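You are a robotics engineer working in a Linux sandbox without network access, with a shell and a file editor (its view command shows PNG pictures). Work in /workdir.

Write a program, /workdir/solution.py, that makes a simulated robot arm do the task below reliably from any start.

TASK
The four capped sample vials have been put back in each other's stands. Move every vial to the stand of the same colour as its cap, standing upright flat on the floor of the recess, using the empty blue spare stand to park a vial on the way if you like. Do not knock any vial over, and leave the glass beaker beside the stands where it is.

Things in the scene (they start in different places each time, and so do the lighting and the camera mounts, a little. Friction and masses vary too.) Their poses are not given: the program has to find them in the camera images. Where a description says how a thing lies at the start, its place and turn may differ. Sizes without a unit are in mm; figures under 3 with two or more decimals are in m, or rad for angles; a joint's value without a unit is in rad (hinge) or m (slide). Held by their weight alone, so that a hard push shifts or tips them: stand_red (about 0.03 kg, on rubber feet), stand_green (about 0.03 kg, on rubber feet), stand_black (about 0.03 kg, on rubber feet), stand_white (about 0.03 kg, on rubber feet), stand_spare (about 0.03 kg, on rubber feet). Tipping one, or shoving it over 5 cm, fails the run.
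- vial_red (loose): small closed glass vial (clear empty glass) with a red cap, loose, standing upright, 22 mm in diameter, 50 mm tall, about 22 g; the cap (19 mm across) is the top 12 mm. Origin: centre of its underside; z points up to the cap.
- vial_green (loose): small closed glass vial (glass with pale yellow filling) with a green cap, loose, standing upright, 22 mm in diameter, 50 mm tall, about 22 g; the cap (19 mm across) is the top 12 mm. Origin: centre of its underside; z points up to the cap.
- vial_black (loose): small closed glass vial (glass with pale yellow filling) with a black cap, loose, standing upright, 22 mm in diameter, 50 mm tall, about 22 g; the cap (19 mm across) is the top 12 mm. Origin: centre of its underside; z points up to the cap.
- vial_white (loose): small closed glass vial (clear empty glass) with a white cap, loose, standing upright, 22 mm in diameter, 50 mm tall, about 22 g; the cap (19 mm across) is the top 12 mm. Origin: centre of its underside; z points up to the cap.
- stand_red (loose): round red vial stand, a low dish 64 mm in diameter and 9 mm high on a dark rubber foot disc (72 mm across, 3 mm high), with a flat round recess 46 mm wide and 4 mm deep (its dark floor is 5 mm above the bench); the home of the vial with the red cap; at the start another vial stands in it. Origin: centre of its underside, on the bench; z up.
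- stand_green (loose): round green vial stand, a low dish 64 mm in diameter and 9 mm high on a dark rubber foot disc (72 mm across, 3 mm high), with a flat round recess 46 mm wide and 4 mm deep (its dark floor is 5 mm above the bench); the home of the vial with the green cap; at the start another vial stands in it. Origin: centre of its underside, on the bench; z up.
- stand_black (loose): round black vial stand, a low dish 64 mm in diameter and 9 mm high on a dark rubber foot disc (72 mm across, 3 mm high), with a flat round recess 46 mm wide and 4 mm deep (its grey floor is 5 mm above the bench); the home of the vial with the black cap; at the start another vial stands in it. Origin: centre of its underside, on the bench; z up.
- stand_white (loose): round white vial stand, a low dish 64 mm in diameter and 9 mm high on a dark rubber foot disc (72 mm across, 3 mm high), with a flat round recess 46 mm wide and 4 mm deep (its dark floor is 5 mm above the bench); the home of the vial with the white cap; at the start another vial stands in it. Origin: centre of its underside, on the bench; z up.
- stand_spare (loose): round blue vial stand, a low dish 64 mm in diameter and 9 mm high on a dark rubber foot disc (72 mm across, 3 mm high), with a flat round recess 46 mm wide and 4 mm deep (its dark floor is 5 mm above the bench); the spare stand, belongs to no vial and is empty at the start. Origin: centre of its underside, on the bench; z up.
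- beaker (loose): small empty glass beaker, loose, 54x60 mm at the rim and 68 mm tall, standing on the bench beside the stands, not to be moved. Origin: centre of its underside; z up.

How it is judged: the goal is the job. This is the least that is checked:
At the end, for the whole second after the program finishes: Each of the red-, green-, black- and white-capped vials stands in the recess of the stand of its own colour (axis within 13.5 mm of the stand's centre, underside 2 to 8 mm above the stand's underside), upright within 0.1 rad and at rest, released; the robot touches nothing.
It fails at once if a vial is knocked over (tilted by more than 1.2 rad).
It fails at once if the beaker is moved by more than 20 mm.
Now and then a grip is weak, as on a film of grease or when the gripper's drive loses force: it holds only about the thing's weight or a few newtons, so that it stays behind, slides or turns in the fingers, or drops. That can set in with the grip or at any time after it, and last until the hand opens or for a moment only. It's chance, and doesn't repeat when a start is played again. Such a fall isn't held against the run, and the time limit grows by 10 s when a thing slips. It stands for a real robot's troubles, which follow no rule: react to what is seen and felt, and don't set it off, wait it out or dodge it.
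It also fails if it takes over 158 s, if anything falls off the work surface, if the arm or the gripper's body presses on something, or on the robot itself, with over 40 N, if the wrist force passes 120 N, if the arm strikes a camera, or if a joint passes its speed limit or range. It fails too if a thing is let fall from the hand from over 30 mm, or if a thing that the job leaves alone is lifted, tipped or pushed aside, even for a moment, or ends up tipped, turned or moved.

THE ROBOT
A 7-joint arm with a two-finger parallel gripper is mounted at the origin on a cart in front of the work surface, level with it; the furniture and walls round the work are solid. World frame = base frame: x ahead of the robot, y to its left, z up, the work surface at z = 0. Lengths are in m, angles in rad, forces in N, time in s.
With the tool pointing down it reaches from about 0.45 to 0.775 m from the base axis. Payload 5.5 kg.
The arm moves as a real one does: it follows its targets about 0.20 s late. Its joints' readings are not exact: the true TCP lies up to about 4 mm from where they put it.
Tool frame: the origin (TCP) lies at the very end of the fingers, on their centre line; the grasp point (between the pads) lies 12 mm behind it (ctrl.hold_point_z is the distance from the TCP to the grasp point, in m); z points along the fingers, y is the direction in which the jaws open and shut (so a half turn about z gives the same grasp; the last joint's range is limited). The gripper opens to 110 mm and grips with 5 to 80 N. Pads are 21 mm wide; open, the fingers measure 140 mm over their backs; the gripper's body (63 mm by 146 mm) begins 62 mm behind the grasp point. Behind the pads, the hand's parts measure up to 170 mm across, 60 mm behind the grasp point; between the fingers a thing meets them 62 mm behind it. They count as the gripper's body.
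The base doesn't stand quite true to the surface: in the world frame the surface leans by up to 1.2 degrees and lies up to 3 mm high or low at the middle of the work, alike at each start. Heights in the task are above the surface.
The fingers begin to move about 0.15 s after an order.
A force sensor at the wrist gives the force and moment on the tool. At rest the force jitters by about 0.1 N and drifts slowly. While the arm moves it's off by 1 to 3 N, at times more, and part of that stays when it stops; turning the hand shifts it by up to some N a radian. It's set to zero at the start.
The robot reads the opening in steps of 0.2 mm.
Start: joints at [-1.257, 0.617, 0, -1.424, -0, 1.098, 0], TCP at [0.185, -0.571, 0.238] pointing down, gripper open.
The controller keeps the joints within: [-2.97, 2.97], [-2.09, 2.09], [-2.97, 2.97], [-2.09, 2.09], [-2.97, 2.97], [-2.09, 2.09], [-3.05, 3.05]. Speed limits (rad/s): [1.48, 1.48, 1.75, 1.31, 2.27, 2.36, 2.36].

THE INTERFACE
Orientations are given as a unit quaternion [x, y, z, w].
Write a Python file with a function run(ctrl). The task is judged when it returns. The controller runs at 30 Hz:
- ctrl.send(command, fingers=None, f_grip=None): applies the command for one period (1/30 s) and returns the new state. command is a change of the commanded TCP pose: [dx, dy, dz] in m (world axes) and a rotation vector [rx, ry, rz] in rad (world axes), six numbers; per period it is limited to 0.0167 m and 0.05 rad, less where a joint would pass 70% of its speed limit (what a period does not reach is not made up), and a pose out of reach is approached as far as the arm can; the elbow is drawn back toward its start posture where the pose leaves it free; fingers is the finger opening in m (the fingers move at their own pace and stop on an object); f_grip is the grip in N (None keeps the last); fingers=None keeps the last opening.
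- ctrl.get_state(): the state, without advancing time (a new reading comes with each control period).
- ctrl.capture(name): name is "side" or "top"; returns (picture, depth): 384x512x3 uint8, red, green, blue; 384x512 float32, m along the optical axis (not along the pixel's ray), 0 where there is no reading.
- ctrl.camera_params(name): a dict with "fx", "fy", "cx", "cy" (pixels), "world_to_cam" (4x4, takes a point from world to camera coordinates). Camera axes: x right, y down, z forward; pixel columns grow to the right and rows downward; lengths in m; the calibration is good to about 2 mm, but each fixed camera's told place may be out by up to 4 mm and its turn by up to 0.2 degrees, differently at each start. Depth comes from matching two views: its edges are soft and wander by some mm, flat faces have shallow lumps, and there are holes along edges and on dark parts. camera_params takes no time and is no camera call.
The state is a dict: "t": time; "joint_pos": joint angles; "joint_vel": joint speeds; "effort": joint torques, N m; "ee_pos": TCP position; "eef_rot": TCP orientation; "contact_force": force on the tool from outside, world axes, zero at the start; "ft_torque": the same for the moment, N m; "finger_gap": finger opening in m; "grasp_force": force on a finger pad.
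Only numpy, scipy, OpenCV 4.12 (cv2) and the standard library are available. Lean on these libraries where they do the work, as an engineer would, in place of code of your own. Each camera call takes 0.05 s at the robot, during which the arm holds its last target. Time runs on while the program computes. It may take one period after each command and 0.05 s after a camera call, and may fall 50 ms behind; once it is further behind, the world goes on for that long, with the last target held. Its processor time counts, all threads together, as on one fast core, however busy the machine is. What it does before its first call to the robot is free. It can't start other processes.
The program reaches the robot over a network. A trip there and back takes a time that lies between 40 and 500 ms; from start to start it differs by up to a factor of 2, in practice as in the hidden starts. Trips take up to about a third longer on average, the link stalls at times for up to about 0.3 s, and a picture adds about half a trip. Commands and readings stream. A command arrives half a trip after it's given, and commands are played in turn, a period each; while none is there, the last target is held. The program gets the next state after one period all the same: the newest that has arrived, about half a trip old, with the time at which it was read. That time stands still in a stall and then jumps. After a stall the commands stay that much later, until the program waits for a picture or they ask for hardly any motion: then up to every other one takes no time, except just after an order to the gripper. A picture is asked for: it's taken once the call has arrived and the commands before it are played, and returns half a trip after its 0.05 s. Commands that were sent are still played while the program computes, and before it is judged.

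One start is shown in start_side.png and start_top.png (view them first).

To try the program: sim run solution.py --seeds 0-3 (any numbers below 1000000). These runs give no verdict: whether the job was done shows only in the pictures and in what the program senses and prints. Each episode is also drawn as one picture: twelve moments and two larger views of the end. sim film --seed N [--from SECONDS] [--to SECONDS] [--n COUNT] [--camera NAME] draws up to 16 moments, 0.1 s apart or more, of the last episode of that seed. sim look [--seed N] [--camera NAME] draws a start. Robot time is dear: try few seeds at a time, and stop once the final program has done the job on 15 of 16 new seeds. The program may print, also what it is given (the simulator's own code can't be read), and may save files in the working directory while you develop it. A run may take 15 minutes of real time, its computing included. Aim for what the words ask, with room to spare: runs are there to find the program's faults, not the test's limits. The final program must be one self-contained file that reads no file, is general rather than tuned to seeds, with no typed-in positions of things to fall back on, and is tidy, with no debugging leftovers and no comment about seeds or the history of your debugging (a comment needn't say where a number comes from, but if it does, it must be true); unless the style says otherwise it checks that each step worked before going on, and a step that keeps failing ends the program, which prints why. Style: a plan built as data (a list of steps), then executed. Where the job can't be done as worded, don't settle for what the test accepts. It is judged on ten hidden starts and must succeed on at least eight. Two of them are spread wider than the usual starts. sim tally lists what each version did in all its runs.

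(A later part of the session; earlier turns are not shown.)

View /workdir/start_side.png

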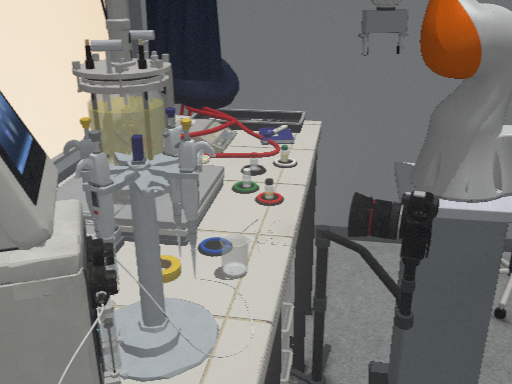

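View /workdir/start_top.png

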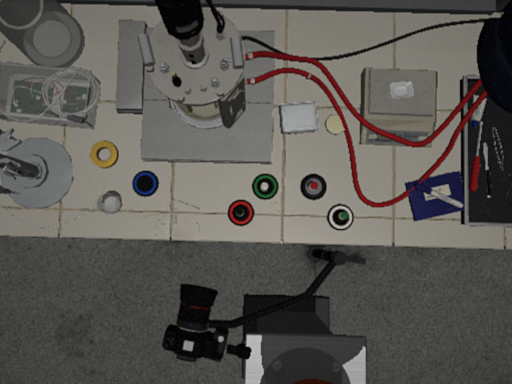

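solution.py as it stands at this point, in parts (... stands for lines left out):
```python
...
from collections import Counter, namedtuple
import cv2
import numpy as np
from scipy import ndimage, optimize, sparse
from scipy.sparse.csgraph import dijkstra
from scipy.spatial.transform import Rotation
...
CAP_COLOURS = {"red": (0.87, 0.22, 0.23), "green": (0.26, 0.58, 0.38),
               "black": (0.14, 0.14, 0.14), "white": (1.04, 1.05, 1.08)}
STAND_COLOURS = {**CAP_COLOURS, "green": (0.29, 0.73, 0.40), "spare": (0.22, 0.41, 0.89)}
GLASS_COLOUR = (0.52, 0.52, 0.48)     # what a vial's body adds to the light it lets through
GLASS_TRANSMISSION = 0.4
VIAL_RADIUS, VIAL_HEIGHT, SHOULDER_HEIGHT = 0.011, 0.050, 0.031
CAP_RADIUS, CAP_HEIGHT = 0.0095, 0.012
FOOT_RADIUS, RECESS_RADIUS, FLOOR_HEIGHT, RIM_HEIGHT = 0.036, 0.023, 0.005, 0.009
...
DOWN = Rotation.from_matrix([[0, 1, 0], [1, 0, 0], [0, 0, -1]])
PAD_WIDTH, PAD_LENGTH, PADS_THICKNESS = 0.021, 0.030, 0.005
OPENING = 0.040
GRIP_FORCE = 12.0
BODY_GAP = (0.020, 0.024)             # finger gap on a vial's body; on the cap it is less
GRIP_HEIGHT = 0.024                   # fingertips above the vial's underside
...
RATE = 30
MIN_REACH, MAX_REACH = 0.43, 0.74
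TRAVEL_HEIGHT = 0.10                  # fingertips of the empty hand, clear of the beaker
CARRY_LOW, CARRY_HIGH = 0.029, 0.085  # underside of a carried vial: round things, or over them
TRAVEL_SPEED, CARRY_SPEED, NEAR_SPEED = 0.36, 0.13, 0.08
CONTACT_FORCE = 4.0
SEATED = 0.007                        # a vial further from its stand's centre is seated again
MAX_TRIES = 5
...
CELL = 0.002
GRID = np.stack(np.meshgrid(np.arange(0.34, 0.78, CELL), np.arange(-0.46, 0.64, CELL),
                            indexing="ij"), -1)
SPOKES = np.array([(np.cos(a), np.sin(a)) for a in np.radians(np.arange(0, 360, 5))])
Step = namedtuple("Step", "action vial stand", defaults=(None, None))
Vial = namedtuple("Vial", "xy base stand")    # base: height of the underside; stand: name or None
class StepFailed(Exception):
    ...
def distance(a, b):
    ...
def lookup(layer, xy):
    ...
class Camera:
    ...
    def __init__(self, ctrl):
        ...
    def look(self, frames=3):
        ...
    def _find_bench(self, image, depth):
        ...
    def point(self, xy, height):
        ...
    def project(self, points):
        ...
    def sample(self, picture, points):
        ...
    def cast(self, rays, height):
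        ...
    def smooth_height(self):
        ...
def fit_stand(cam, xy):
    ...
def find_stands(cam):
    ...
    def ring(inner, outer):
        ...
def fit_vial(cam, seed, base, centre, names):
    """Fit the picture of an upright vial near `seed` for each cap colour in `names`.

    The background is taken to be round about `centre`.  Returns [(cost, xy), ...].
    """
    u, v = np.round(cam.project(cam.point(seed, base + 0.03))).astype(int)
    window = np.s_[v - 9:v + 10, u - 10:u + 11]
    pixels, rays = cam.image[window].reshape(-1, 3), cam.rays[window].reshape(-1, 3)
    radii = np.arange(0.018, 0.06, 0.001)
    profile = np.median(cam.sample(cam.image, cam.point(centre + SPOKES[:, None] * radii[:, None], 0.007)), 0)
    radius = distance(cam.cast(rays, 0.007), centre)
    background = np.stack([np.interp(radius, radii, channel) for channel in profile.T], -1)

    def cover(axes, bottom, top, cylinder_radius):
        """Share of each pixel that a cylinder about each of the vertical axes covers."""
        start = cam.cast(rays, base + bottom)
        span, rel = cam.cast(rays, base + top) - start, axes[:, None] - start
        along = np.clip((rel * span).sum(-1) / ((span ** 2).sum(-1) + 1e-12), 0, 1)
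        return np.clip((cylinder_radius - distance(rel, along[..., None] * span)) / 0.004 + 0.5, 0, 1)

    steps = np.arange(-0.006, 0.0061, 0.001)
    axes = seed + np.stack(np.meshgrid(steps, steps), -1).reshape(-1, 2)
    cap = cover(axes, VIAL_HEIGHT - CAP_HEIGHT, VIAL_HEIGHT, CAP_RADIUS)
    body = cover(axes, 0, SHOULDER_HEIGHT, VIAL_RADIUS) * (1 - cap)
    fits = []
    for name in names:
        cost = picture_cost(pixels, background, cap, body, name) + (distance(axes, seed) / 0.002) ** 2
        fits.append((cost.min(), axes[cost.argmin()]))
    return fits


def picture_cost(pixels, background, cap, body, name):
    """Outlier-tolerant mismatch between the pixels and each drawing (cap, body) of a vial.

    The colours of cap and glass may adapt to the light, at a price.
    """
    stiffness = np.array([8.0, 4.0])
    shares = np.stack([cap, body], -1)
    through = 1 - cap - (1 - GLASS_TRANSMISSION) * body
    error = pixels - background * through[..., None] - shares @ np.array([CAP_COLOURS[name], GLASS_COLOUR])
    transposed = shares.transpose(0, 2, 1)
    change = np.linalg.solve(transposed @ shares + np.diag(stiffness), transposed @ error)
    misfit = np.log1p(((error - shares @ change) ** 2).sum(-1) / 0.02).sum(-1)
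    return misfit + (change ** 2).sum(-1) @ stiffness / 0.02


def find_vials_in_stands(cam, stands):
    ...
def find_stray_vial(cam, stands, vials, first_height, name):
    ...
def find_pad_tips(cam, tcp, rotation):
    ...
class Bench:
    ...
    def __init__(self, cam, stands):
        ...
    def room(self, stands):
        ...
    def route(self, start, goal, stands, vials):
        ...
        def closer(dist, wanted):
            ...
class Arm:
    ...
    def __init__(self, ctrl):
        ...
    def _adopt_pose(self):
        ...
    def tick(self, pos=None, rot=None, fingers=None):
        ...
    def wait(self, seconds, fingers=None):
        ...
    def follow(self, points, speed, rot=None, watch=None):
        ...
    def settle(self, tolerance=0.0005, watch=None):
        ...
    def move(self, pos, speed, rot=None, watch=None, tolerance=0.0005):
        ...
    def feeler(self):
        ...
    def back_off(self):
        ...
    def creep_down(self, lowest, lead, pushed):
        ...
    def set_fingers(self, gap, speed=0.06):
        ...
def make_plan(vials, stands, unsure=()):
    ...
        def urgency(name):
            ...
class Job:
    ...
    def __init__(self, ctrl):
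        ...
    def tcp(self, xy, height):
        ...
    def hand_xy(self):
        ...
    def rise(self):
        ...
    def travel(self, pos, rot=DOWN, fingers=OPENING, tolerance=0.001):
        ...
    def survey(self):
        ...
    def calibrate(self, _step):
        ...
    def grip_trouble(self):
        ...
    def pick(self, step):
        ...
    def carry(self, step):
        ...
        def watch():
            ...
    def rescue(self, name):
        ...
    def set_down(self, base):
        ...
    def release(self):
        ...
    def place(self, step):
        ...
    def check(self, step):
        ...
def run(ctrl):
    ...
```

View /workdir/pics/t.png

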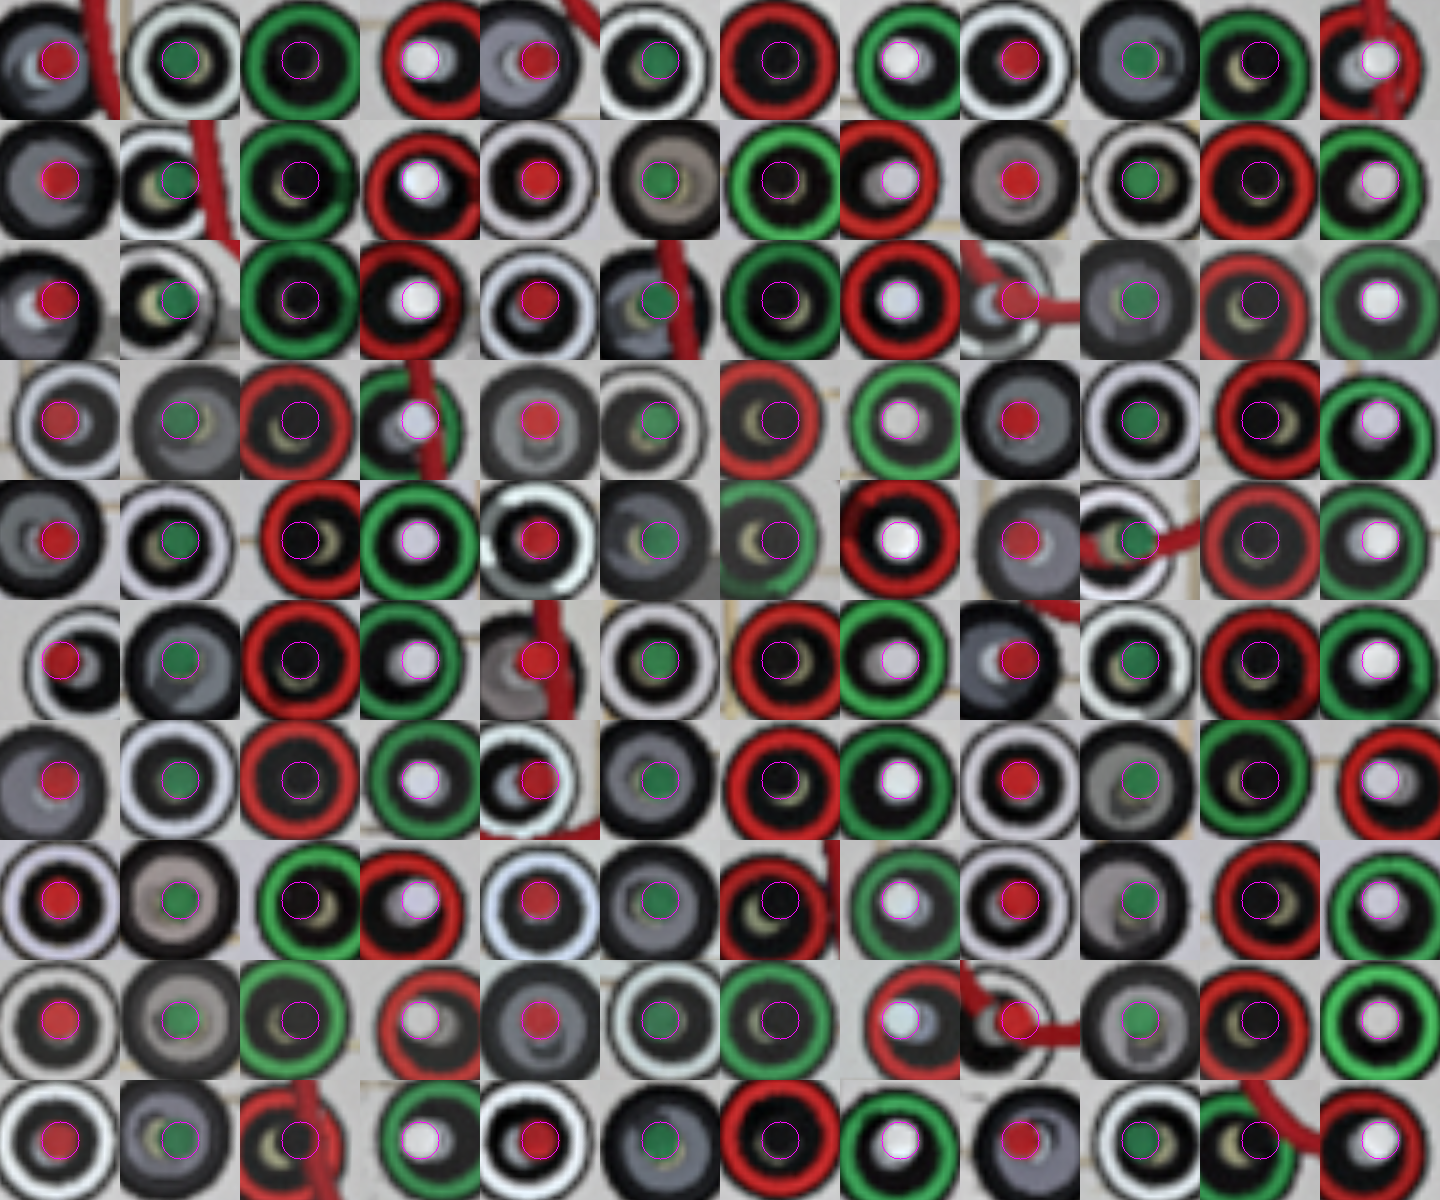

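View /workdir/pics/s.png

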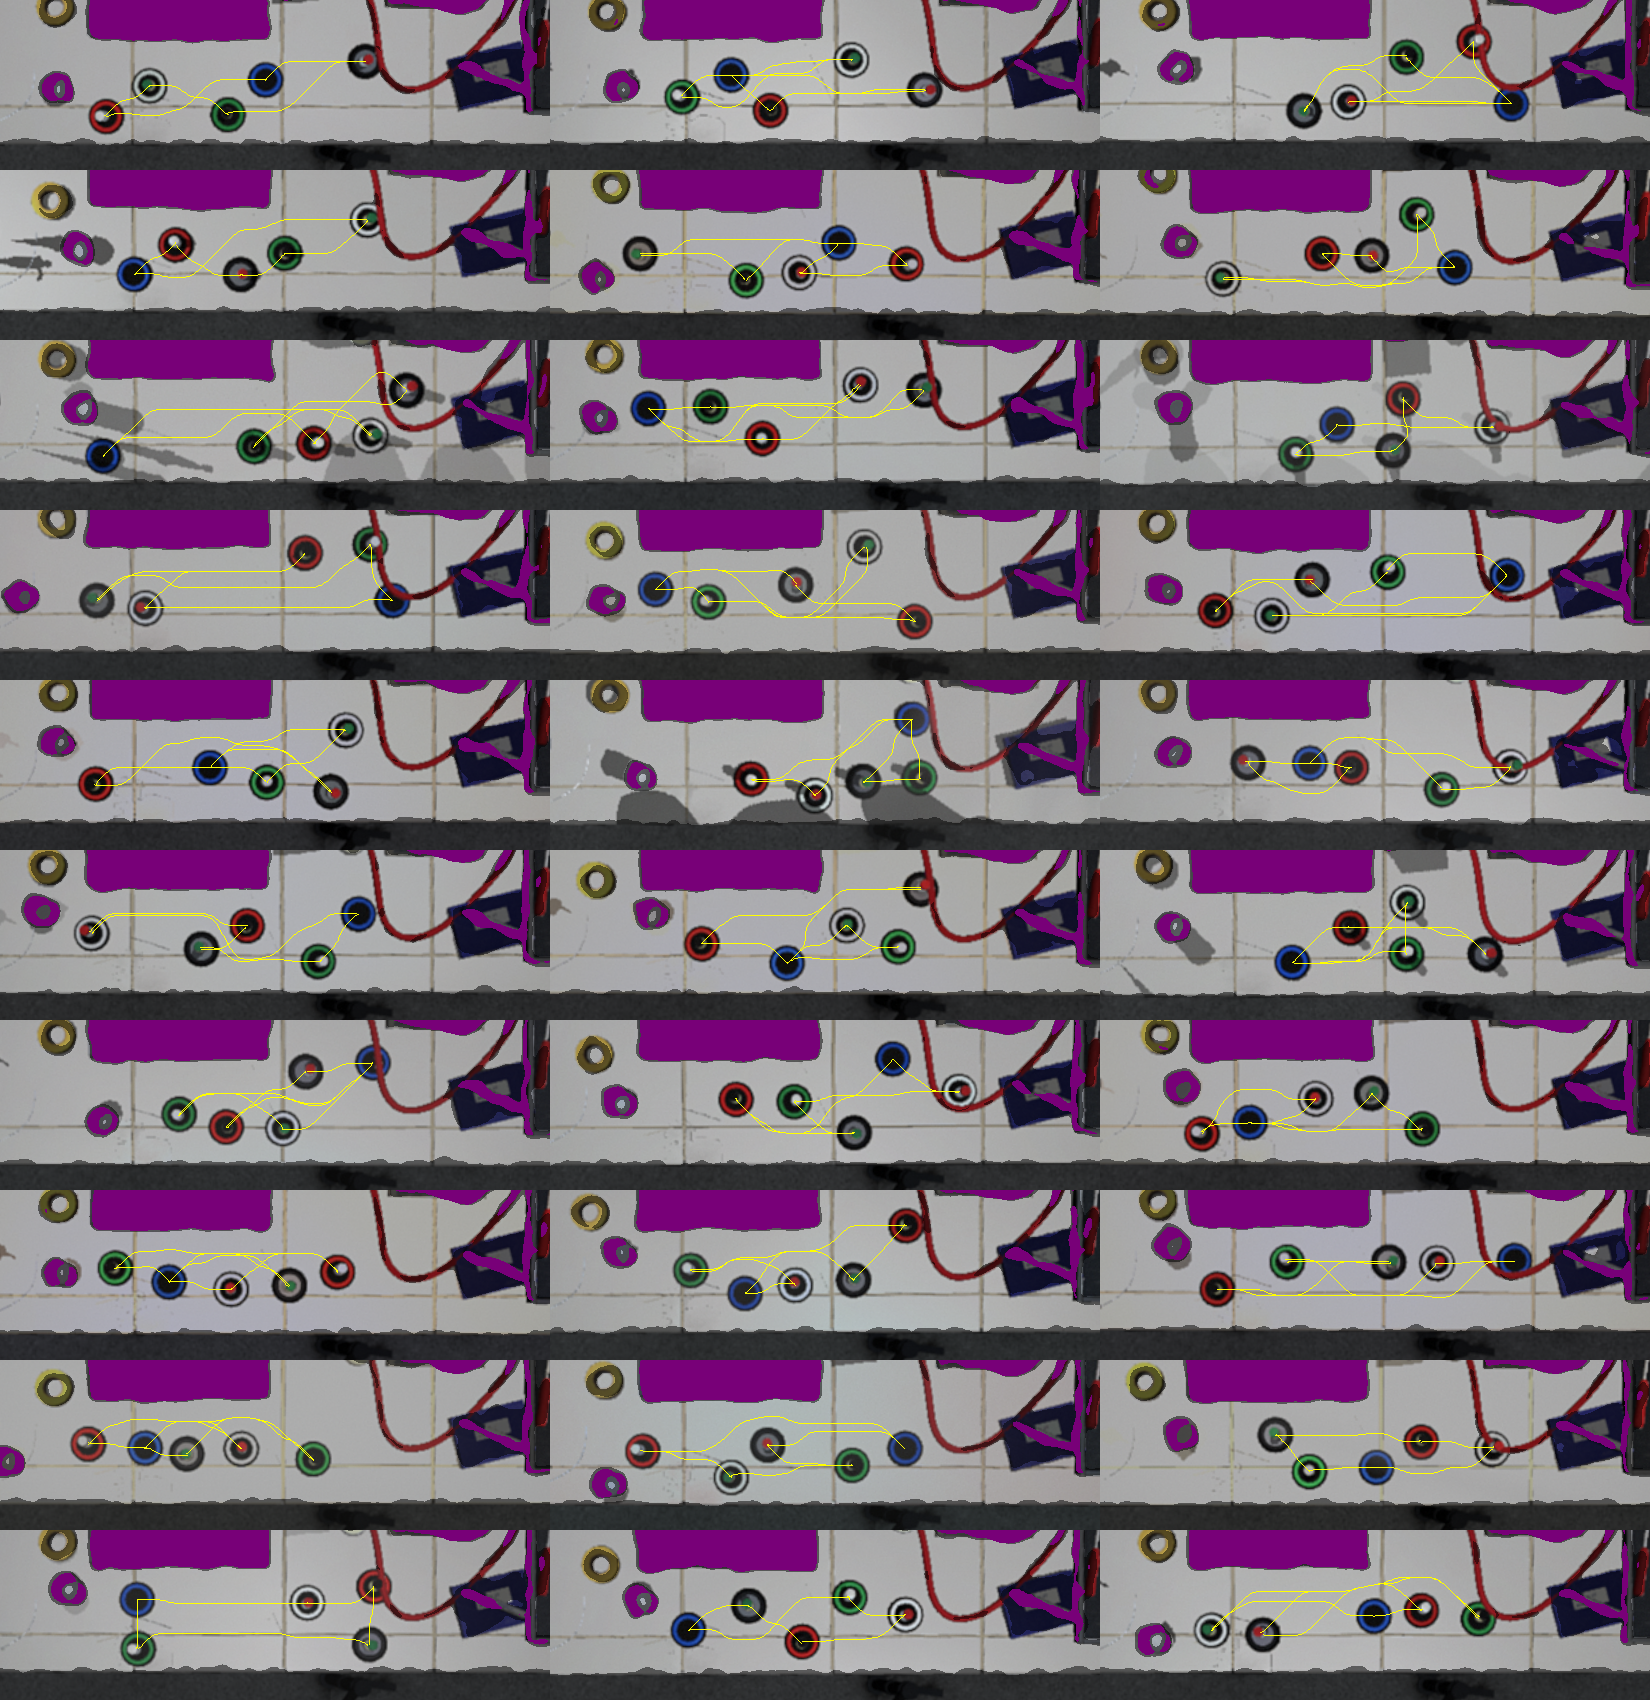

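```bash
cd /workdir; python3 - <<'E'
s=open('solution.py').read()
a=s.index("    steps = np.arange(-0.006");b=s.index("def picture_cost")
s=s[:a]+'''    square = np.mgrid[-5:6, -5:6].reshape(2, -1).T
    fits = []
    for name in names:
        xy = seed
        for pitch in (0.002, 0.0004):
            axes = xy + pitch * square
            cap = cover(axes, VIAL_HEIGHT - CAP_HEIGHT, VIAL_HEIGHT, CAP_RADIUS)
            body = cover(axes, 0, SHOULDER_HEIGHT, VIAL_RADIUS) * (1 - cap)
            cost = picture_cost(pixels, background, cap, body, name) + (distance(axes, seed) / 0.003) ** 2
            xy = axes[cost.argmin()]
        fits.append((cost.min(), xy))
    return fits


'''+s[b:]
s=s.replace("np.s_[v - 9:v + 10, u - 10:u + 11]","np.s_[v - 10:v + 11, u - 11:u + 12]")
open('solution.py','w').write(s)
E
cat > tail_dbg.py <<'E'

import pickle as _pk
_run=run
class _Rec:
    def __init__(s,c): s.c=c;s.log=[];s.caps=[];s.ev=[]
    def __getattr__(s,k): return getattr(s.c,k)
    def send(s,*a,**k):
        r=s.c.send(*a,**k);s.log.append((r['t'],*r['ee_pos'],*r['contact_force'],r['finger_gap'],r['grasp_force'],*r['joint_pos']));return r
    def capture(s,n):
        r=s.c.capture(n);s.caps.append((s.c.get_state(),n,r[0],r[1].astype('f4')));return r
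def _wrap(name):
    f=getattr(Job,name)
    def g(self,*a):
        t=self.arm.state['t']
        try: return f(self,*a)
        finally:
            x=''
            if name in('calibrate','check') and self.offset is not None: x='off %s'%(self.offset*1e3).round(1)
            if name=='check': x+=' err %s'%((self.vials[a[0].vial].xy-self.stands[a[0].stand])*1e3).round(1)
            if name=='pick': x='gap %.1f'%((self.held_gap or 0)*1e3)
            self.arm.ctrl.ev.append('%.1f-%.1f %s %s %s'%(t,self.arm.state['t'],name,' '.join(filter(None,a[0][1:])) if a and isinstance(a[0],Step) else a,x))
    setattr(Job,name,g)
for _n in('calibrate','pick','carry','place','check','rescue','turn','erect'):
    if hasattr(Job,_n): _wrap(_n)
def run(ctrl):
    r=_Rec(ctrl);p=ctrl.camera_params('top');k=int(abs(p['world_to_cam'][0][3])*1e6)
    try: _run(r)
    finally:
        print('id',k,'|',' | '.join(e for e in r.ev if VERBOSE or not e.split()[1] in('pick','carry','place')))
        _pk.dump(dict(log=np.array(r.log),caps=r.caps,top_p=p,ev=r.ev),open('data/r_%d.pkl'%k,'wb'))
E
mk(){ cat solution.py tail_dbg.py > dbg.py; echo "VERBOSE=$1" >> dbg.py; }; mk 1; sim run dbg.py --seeds 0-3
```

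```text
seed 0: ran (87.98 s, 2.33 s of it while the program computed)
  peaks (forces smoothed over 0.04 s; joint_speed as a share of its limit): {'wrist_N': 24.58, 'joint_speed': 0.53}
  printed:
    86.0 s: every vial is in its own stand; mm off centre: red 1.4, green 1.0, black 0.6, white 0.9
    id 175570 | 0.0-3.8 calibrate  off [-3.5 -0.5] | 3.8-8.5 pick white spare gap 21.4 | 8.5-11.4 carry white spare  | 11.4-13.7 place white spare  | 13.7-15.6 check white spare off [-2.8 -0.5] err [-1.4  0.5] | 15.6-21.0 pick red red gap 21.3 | 21.0-24.9 carry red red  | 24.9-27.2 place red red  | 27.2-29.5 check red red off [-2.6 -0.5] err [-0.5 -1.4] | 29.5-34.0 pick white white gap 21.3 | 34.0-38.1 carry white white  | 38.1-40.4 place white white  | 40.4-43.1 check white white off [-2.1 -0.5] err [-0.9  0.2] | 43.1-48.8 pick green spare gap 21.4 | 48.8-54.2 carry green spare  | 54.2-57.0 place green spare  | 57.0-58.8 check green spare off [-2.2 -0.5] err [ 0.2 -0.7] | 58.8-63.9 pick black black gap 21.3 | 63.9-67.7 carry black black  | 67.7-70.0 place black black  | 70.0-73.0 check black black off [-2.2 -0.5] err [-0.6  0.5] | 73.0-77.4 pick green green gap 21.4 | 77.4-81.2 carry green green  | 81.2-83.5 place green green  | 83.5-86.0 check green green off [-2.2 -0.5] err [0. 1.]
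seed 1: ran (75.37 s, 2.05 s of it while the program computed)
  peaks (forces smoothed over 0.04 s; joint_speed as a share of its limit): {'wrist_N': 23.32, 'joint_speed': 0.56}
  printed:
    73.3 s: every vial is in its own stand; mm off centre: red 1.1, green 1.4, black 0.3, white 1.5
    id 167523 | 0.0-4.3 calibrate  off [ 1.5 -4.6] | 4.3-9.1 pick red spare gap 21.4 | 9.1-12.4 carry red spare  | 12.4-14.8 place red spare  | 14.8-17.2 check red spare off [ 2.5 -4.6] err [-1.9 -0.8] | 17.2-22.4 pick black black gap 21.3 | 22.4-26.5 carry black black  | 26.5-28.8 place black black  | 28.8-30.8 check black black off [ 2.5 -4.6] err [0.1 0.3] | 30.8-36.4 pick green green gap 21.3 | 36.4-39.4 carry green green  | 39.4-41.9 place green green  | 41.9-44.5 check green green off [ 3.1 -4.6] err [-1.3 -0.1] | 44.5-50.4 pick white white gap 21.3 | 50.4-52.9 carry white white  | 52.9-55.3 place white white  | 55.3-58.3 check white white off [ 3.7 -4.6] err [-1.1  0.9] | 58.3-63.4 pick red red gap 21.4 | 63.4-67.7 carry red red  | 67.7-70.0 place red red  | 70.0-73.3 check red red off [ 4.1 -4.6] err [-0.9 -0.6]
seed 2: ran (76.28 s, 2.03 s of it while the program computed)
  peaks (forces smoothed over 0.04 s; joint_speed as a share of its limit): {'wrist_N': 22.06, 'joint_speed': 0.69}
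  printed:
    74.2 s: every vial is in its own stand; mm off centre: red 1.4, green 0.8, black 0.2, white 1.1
    id 180205 | 0.0-4.2 calibrate  off [-4.4 -2.1] | 4.2-9.2 pick white spare gap 21.4 | 9.2-12.1 carry white spare  | 12.1-14.4 place white spare  | 14.4-17.6 check white spare off [-3.  -2.1] err [-2.6 -0.1] | 17.6-23.1 pick red red gap 21.3 | 23.1-26.5 carry red red  | 26.5-29.0 place red red  | 29.0-31.9 check red red off [-2.4 -2.1] err [-1.4  0.4] | 31.9-37.2 pick black black gap 21.3 | 37.2-40.1 carry black black  | 40.1-42.5 place black black  | 42.5-45.1 check black black off [-2.4 -2.1] err [ 0.  -0.1] | 45.1-50.0 pick green green gap 21.3 | 50.0-53.6 carry green green  | 53.6-55.9 place green green  | 55.9-58.3 check green green off [-2.5 -2.1] err [0.3 0.7] | 58.3-64.3 pick white white gap 21.4 | 64.3-69.8 carry white white  | 69.8-72.2 place white white  | 72.2-74.2 check white white off [-2.9 -2.1] err [ 0.9 -0.7]
seed 3: ran (91.52 s, 2.34 s of it while the program computed)
  peaks (forces smoothed over 0.04 s; joint_speed as a share of its limit): {'wrist_N': 21.9, 'joint_speed': 0.7}
  printed:
    89.5 s: every vial is in its own stand; mm off centre: red 1.1, green 2.0, black 1.8, white 0.9
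    id 172781 | 0.0-4.2 calibrate  off [-1.3  2.5] | 4.2-10.9 pick white spare gap 21.4 | 10.9-13.6 carry white spare  | 13.6-16.0 place white spare  | 16.0-19.0 check white spare off [0.3 2.5] err [-3.2  0.6] | 19.0-23.9 pick green green gap 21.4 | 23.9-28.6 carry green green  | 28.6-30.7 place green green  | 30.7-33.9 check green green off [1.3 2.5] err [-2.   0.3] | 33.9-39.5 pick white white gap 21.4 | 39.5-43.1 carry white white  | 43.1-45.6 place white white  | 45.6-48.0 check white white off [0.9 2.5] err [0.8 0.5] | 48.0-52.4 pick red spare gap 21.4 | 52.4-57.2 carry red spare  | 57.2-59.2 place red spare  | 59.2-62.2 check red spare off [1.3 2.5] err [-0.8  0.2] | 62.2-67.5 pick black black gap 21.3 | 67.5-71.7 carry black black  | 71.7-74.2 place black black  | 74.2-76.1 check black black off [0.3 2.5] err [1.6 0.9] | 76.1-81.6 pick red red gap 21.4 | 81.6-84.2 carry red red  | 84.2-86.7 place red red  | 86.7-89.5 check red red off [0.9 2.5] err [-1.1 -0.1]
seed 0 drawn, picture: /workdir/pics/film_41_0.png
seed 1 drawn, picture: /workdir/pics/film_41_1.png
seed 2 drawn, picture: /workdir/pics/film_41_2.png
seed 3 drawn, picture: /workdir/pics/film_41_3.png
4 run
```

View /workdir/pics/film_41_0.png

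```bash
cd /workdir; cat solution.py tail_dbg.py > dbg.py; echo "VERBOSE=0" >> dbg.py; sim run dbg.py --seeds 4-11 | grep -v drawn
```

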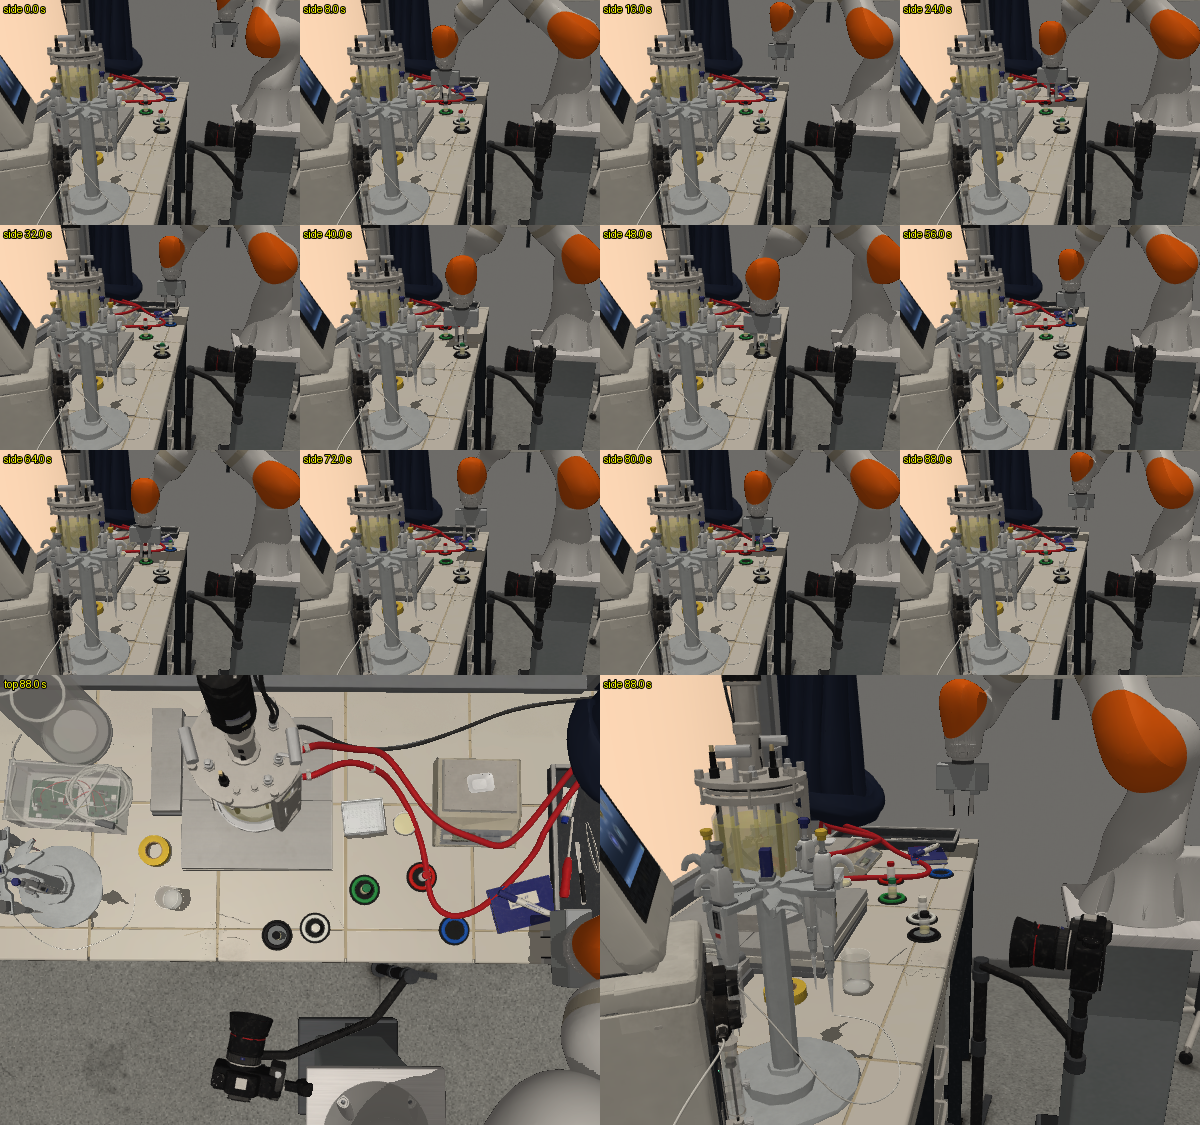

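```text
seed 4: ran (79.63 s, 2.29 s of it while the program computed)
  peaks (forces smoothed over 0.04 s; joint_speed as a share of its limit): {'wrist_N': 21.86, 'joint_speed': 0.69}
  printed:
    28.3 s: 'carry green green' failed: the vial is only weakly held
    38.0 s: 'pick green green' failed: the arm does not get to [0.384 0.134 0.101]
    47.0 s: 'pick green green' failed: no firm grip on the vial's body (gap 0.4 mm)
    56.8 s: 'pick green green' failed: no firm grip on the vial's body (gap 0.4 mm)
    66.5 s: 'pick green green' failed: no firm grip on the vial's body (gap 0.4 mm)
    78.3 s: 'pick green green' failed: no firm grip on the vial's body (gap 0.4 mm)
    Giving up: 'pick green green' has failed 5 times.
    id 172107 | 0.0-4.2 calibrate  off [ 3.1 -1.3] | 14.0-15.9 check white spare off [ 4.2 -1.3] err [-2.2 -0. ] | 25.3-28.3 rescue ('green',) 
seed 5: ran (91.57 s, 2.36 s of it while the program computed)
  peaks (forces smoothed over 0.04 s; joint_speed as a share of its limit): {'wrist_N': 23.55, 'joint_speed': 0.67}
  printed:
    89.5 s: every vial is in its own stand; mm off centre: red 0.4, green 0.7, black 0.3, white 1.7
    id 171919 | 0.0-4.3 calibrate  off [-0.  -1.7] | 13.7-16.0 check red spare off [ 0.8 -1.7] err [-1.6  0.4] | 28.6-31.1 check white white off [ 1.6 -1.7] err [-1.6 -0.5] | 41.1-43.0 check red red off [ 1.4 -1.7] err [ 0.2 -0.3] | 58.0-60.3 check green spare off [ 1.6 -1.7] err [-0.4  1.9] | 71.3-74.7 check black black off [ 1.6 -1.7] err [0.3 0.2] | 86.7-89.5 check green green off [ 1.8 -1.7] err [-0.3 -0.7]
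seed 6: ran (97.68 s, 2.36 s of it while the program computed)
  peaks (forces smoothed over 0.04 s; joint_speed as a share of its limit): {'wrist_N': 23.25, 'joint_speed': 0.7}
  printed:
    95.6 s: every vial is in its own stand; mm off centre: red 2.5, green 1.1, black 1.5, white 1.5
    id 143820 | 0.0-4.4 calibrate  off [-1.7  0.8] | 15.5-19.0 check white spare off [-0.1  0.8] err [-3.3  0.3] | 31.0-34.0 check green green off [0.4 0.8] err [-1.   0.5] | 48.6-51.0 check white white off [-0.2  0.8] err [1.1 1. ] | 62.4-65.7 check red spare off [0.7 0.8] err [-1.7  0.7] | 76.5-79.1 check black black off [0.5 0.8] err [0.3 1.5] | 93.7-95.6 check red red off [-0.3  0.8] err [ 1.7 -1.9]
seed 7: ran (89.43 s, 2.38 s of it while the program computed)
  peaks (forces smoothed over 0.04 s; joint_speed as a share of its limit): {'wrist_N': 24.92, 'joint_speed': 0.62}
  printed:
    87.4 s: every vial is in its own stand; mm off centre: red 2.0, green 0.7, black 0.9, white 1.0
    id 149982 | 0.0-4.2 calibrate  off [-2.1 -1.7] | 14.8-17.4 check white spare off [-0.9 -1.7] err [-2.4  0.2] | 27.5-29.8 check green green off [-0.9 -1.7] err [-0.1 -0.6] | 41.4-43.6 check white white off [-1.3 -1.7] err [0.9 0.5] | 54.5-57.1 check red spare off [-0.8 -1.7] err [-1.2 -0.2] | 71.2-73.2 check black black off [-1.2 -1.7] err [ 0.8 -0. ] | 84.2-87.4 check red red off [-0.2 -1.7] err [-2.   0.4]
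seed 8: ran (90.22 s, 2.41 s of it while the program computed)
  peaks (forces smoothed over 0.04 s; joint_speed as a share of its limit): {'wrist_N': 23.18, 'joint_speed': 0.64}
  printed:
    88.2 s: every vial is in its own stand; mm off centre: red 0.8, green 0.5, black 0.8, white 1.2
    id 170328 | 0.0-4.5 calibrate  off [-0.2 -0. ] | 14.1-16.9 check red spare off [ 1.2 -0. ] err [-2.6  0.3] | 27.5-30.0 check white white off [ 1.8 -0. ] err [-1.2 -0.3] | 42.2-44.2 check red red off [ 1.5 -0. ] err [ 0.5 -0.7] | 55.0-57.8 check green spare off [ 2.3 -0. ] err [-1.6 -0.2] | 70.4-72.6 check black black off [ 2.1 -0. ] err [ 0.2 -0.2] | 85.1-88.2 check green green off [ 2.3 -0. ] err [-0.4  0.4]
seed 9: ran (104.24 s, 2.63 s of it while the program computed)
  peaks (forces smoothed over 0.04 s; joint_speed as a share of its limit): {'wrist_N': 21.82, 'joint_speed': 0.55}
  printed:
    31.1 s: 'place white white' failed: the vial was not felt to touch down at the height of the floor
    42.8 s: 'place white white' failed: the vial was not felt to touch down at the height of the floor
    102.3 s: every vial is in its own stand; mm off centre: red 0.4, green 1.6, black 0.8, white 0.6
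    id 174687 | 0.0-4.1 calibrate  off [-6.4 -1.7] | 16.3-18.2 check red spare off [-5.9 -1.7] err [-0.9  0. ] | 53.8-56.1 check white white off [-5.6 -1.7] err [-0.6  0. ] | 66.8-70.0 check green green off [-5.  -1.7] err [-1.1 -1.2] | 82.9-85.5 check black black off [-4.6 -1.7] err [-1.2  0.6] | 98.8-102.3 check red red off [-4.4 -1.7] err [-0.2 -0.3]
seed 10: ran (106.07 s, 2.6 s of it while the program computed)
  peaks (forces smoothed over 0.04 s; joint_speed as a share of its limit): {'wrist_N': 23.77, 'joint_speed': 0.7}
  printed:
    75.8 s: 'place green green' failed: the vial was not felt to touch down at the height of the floor
    104.0 s: every vial is in its own stand; mm off centre: red 0.9, green 0.3, black 1.1, white 1.0
    id 158671 | 0.0-4.0 calibrate  off [-1.4 -2.6] | 15.7-18.7 check red spare off [ 0.  -2.6] err [-2.8 -0. ] | 30.0-33.4 check black black off [ 0.4 -2.6] err [-0.8  1.1] | 43.9-46.6 check red red off [ 0.8 -2.6] err [-0.9  0.2] | 60.4-63.5 check white spare off [ 0.8 -2.6] err [-0.  -0.8] | 91.0-92.9 check white white off [ 0.3 -2.6] err [1.  0.1] | 101.8-104.0 check green green off [ 0.5 -2.6] err [-0.3  0.2]
seed 11: ran (91.33 s, 2.32 s of it while the program computed)
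  peaks (forces smoothed over 0.04 s; joint_speed as a share of its limit): {'wrist_N': 22.3, 'joint_speed': 0.54}
  printed:
    89.4 s: every vial is in its own stand; mm off centre: red 1.4, green 1.1, black 1.0, white 0.9
    id 162006 | 0.0-4.0 calibrate  off [ 3.9 -0.4] | 16.7-19.6 check white spare off [ 5.3 -0.4] err [-3.  -0.6] | 31.6-33.9 check green green off [ 5.5 -0.4] err [-0.5 -0.5] | 45.6-48.0 check white white off [ 5.7 -0.4] err [-0.3  0.8] | 59.6-62.5 check red spare off [ 6.4 -0.4] err [-1.4 -0.5] | 74.3-76.2 check black black off [ 5.9 -0.4] err [ 0.9 -0.4] | 86.7-89.4 check red red off [ 6.5 -0.4] err [-1.4  0.2]
8 run
```

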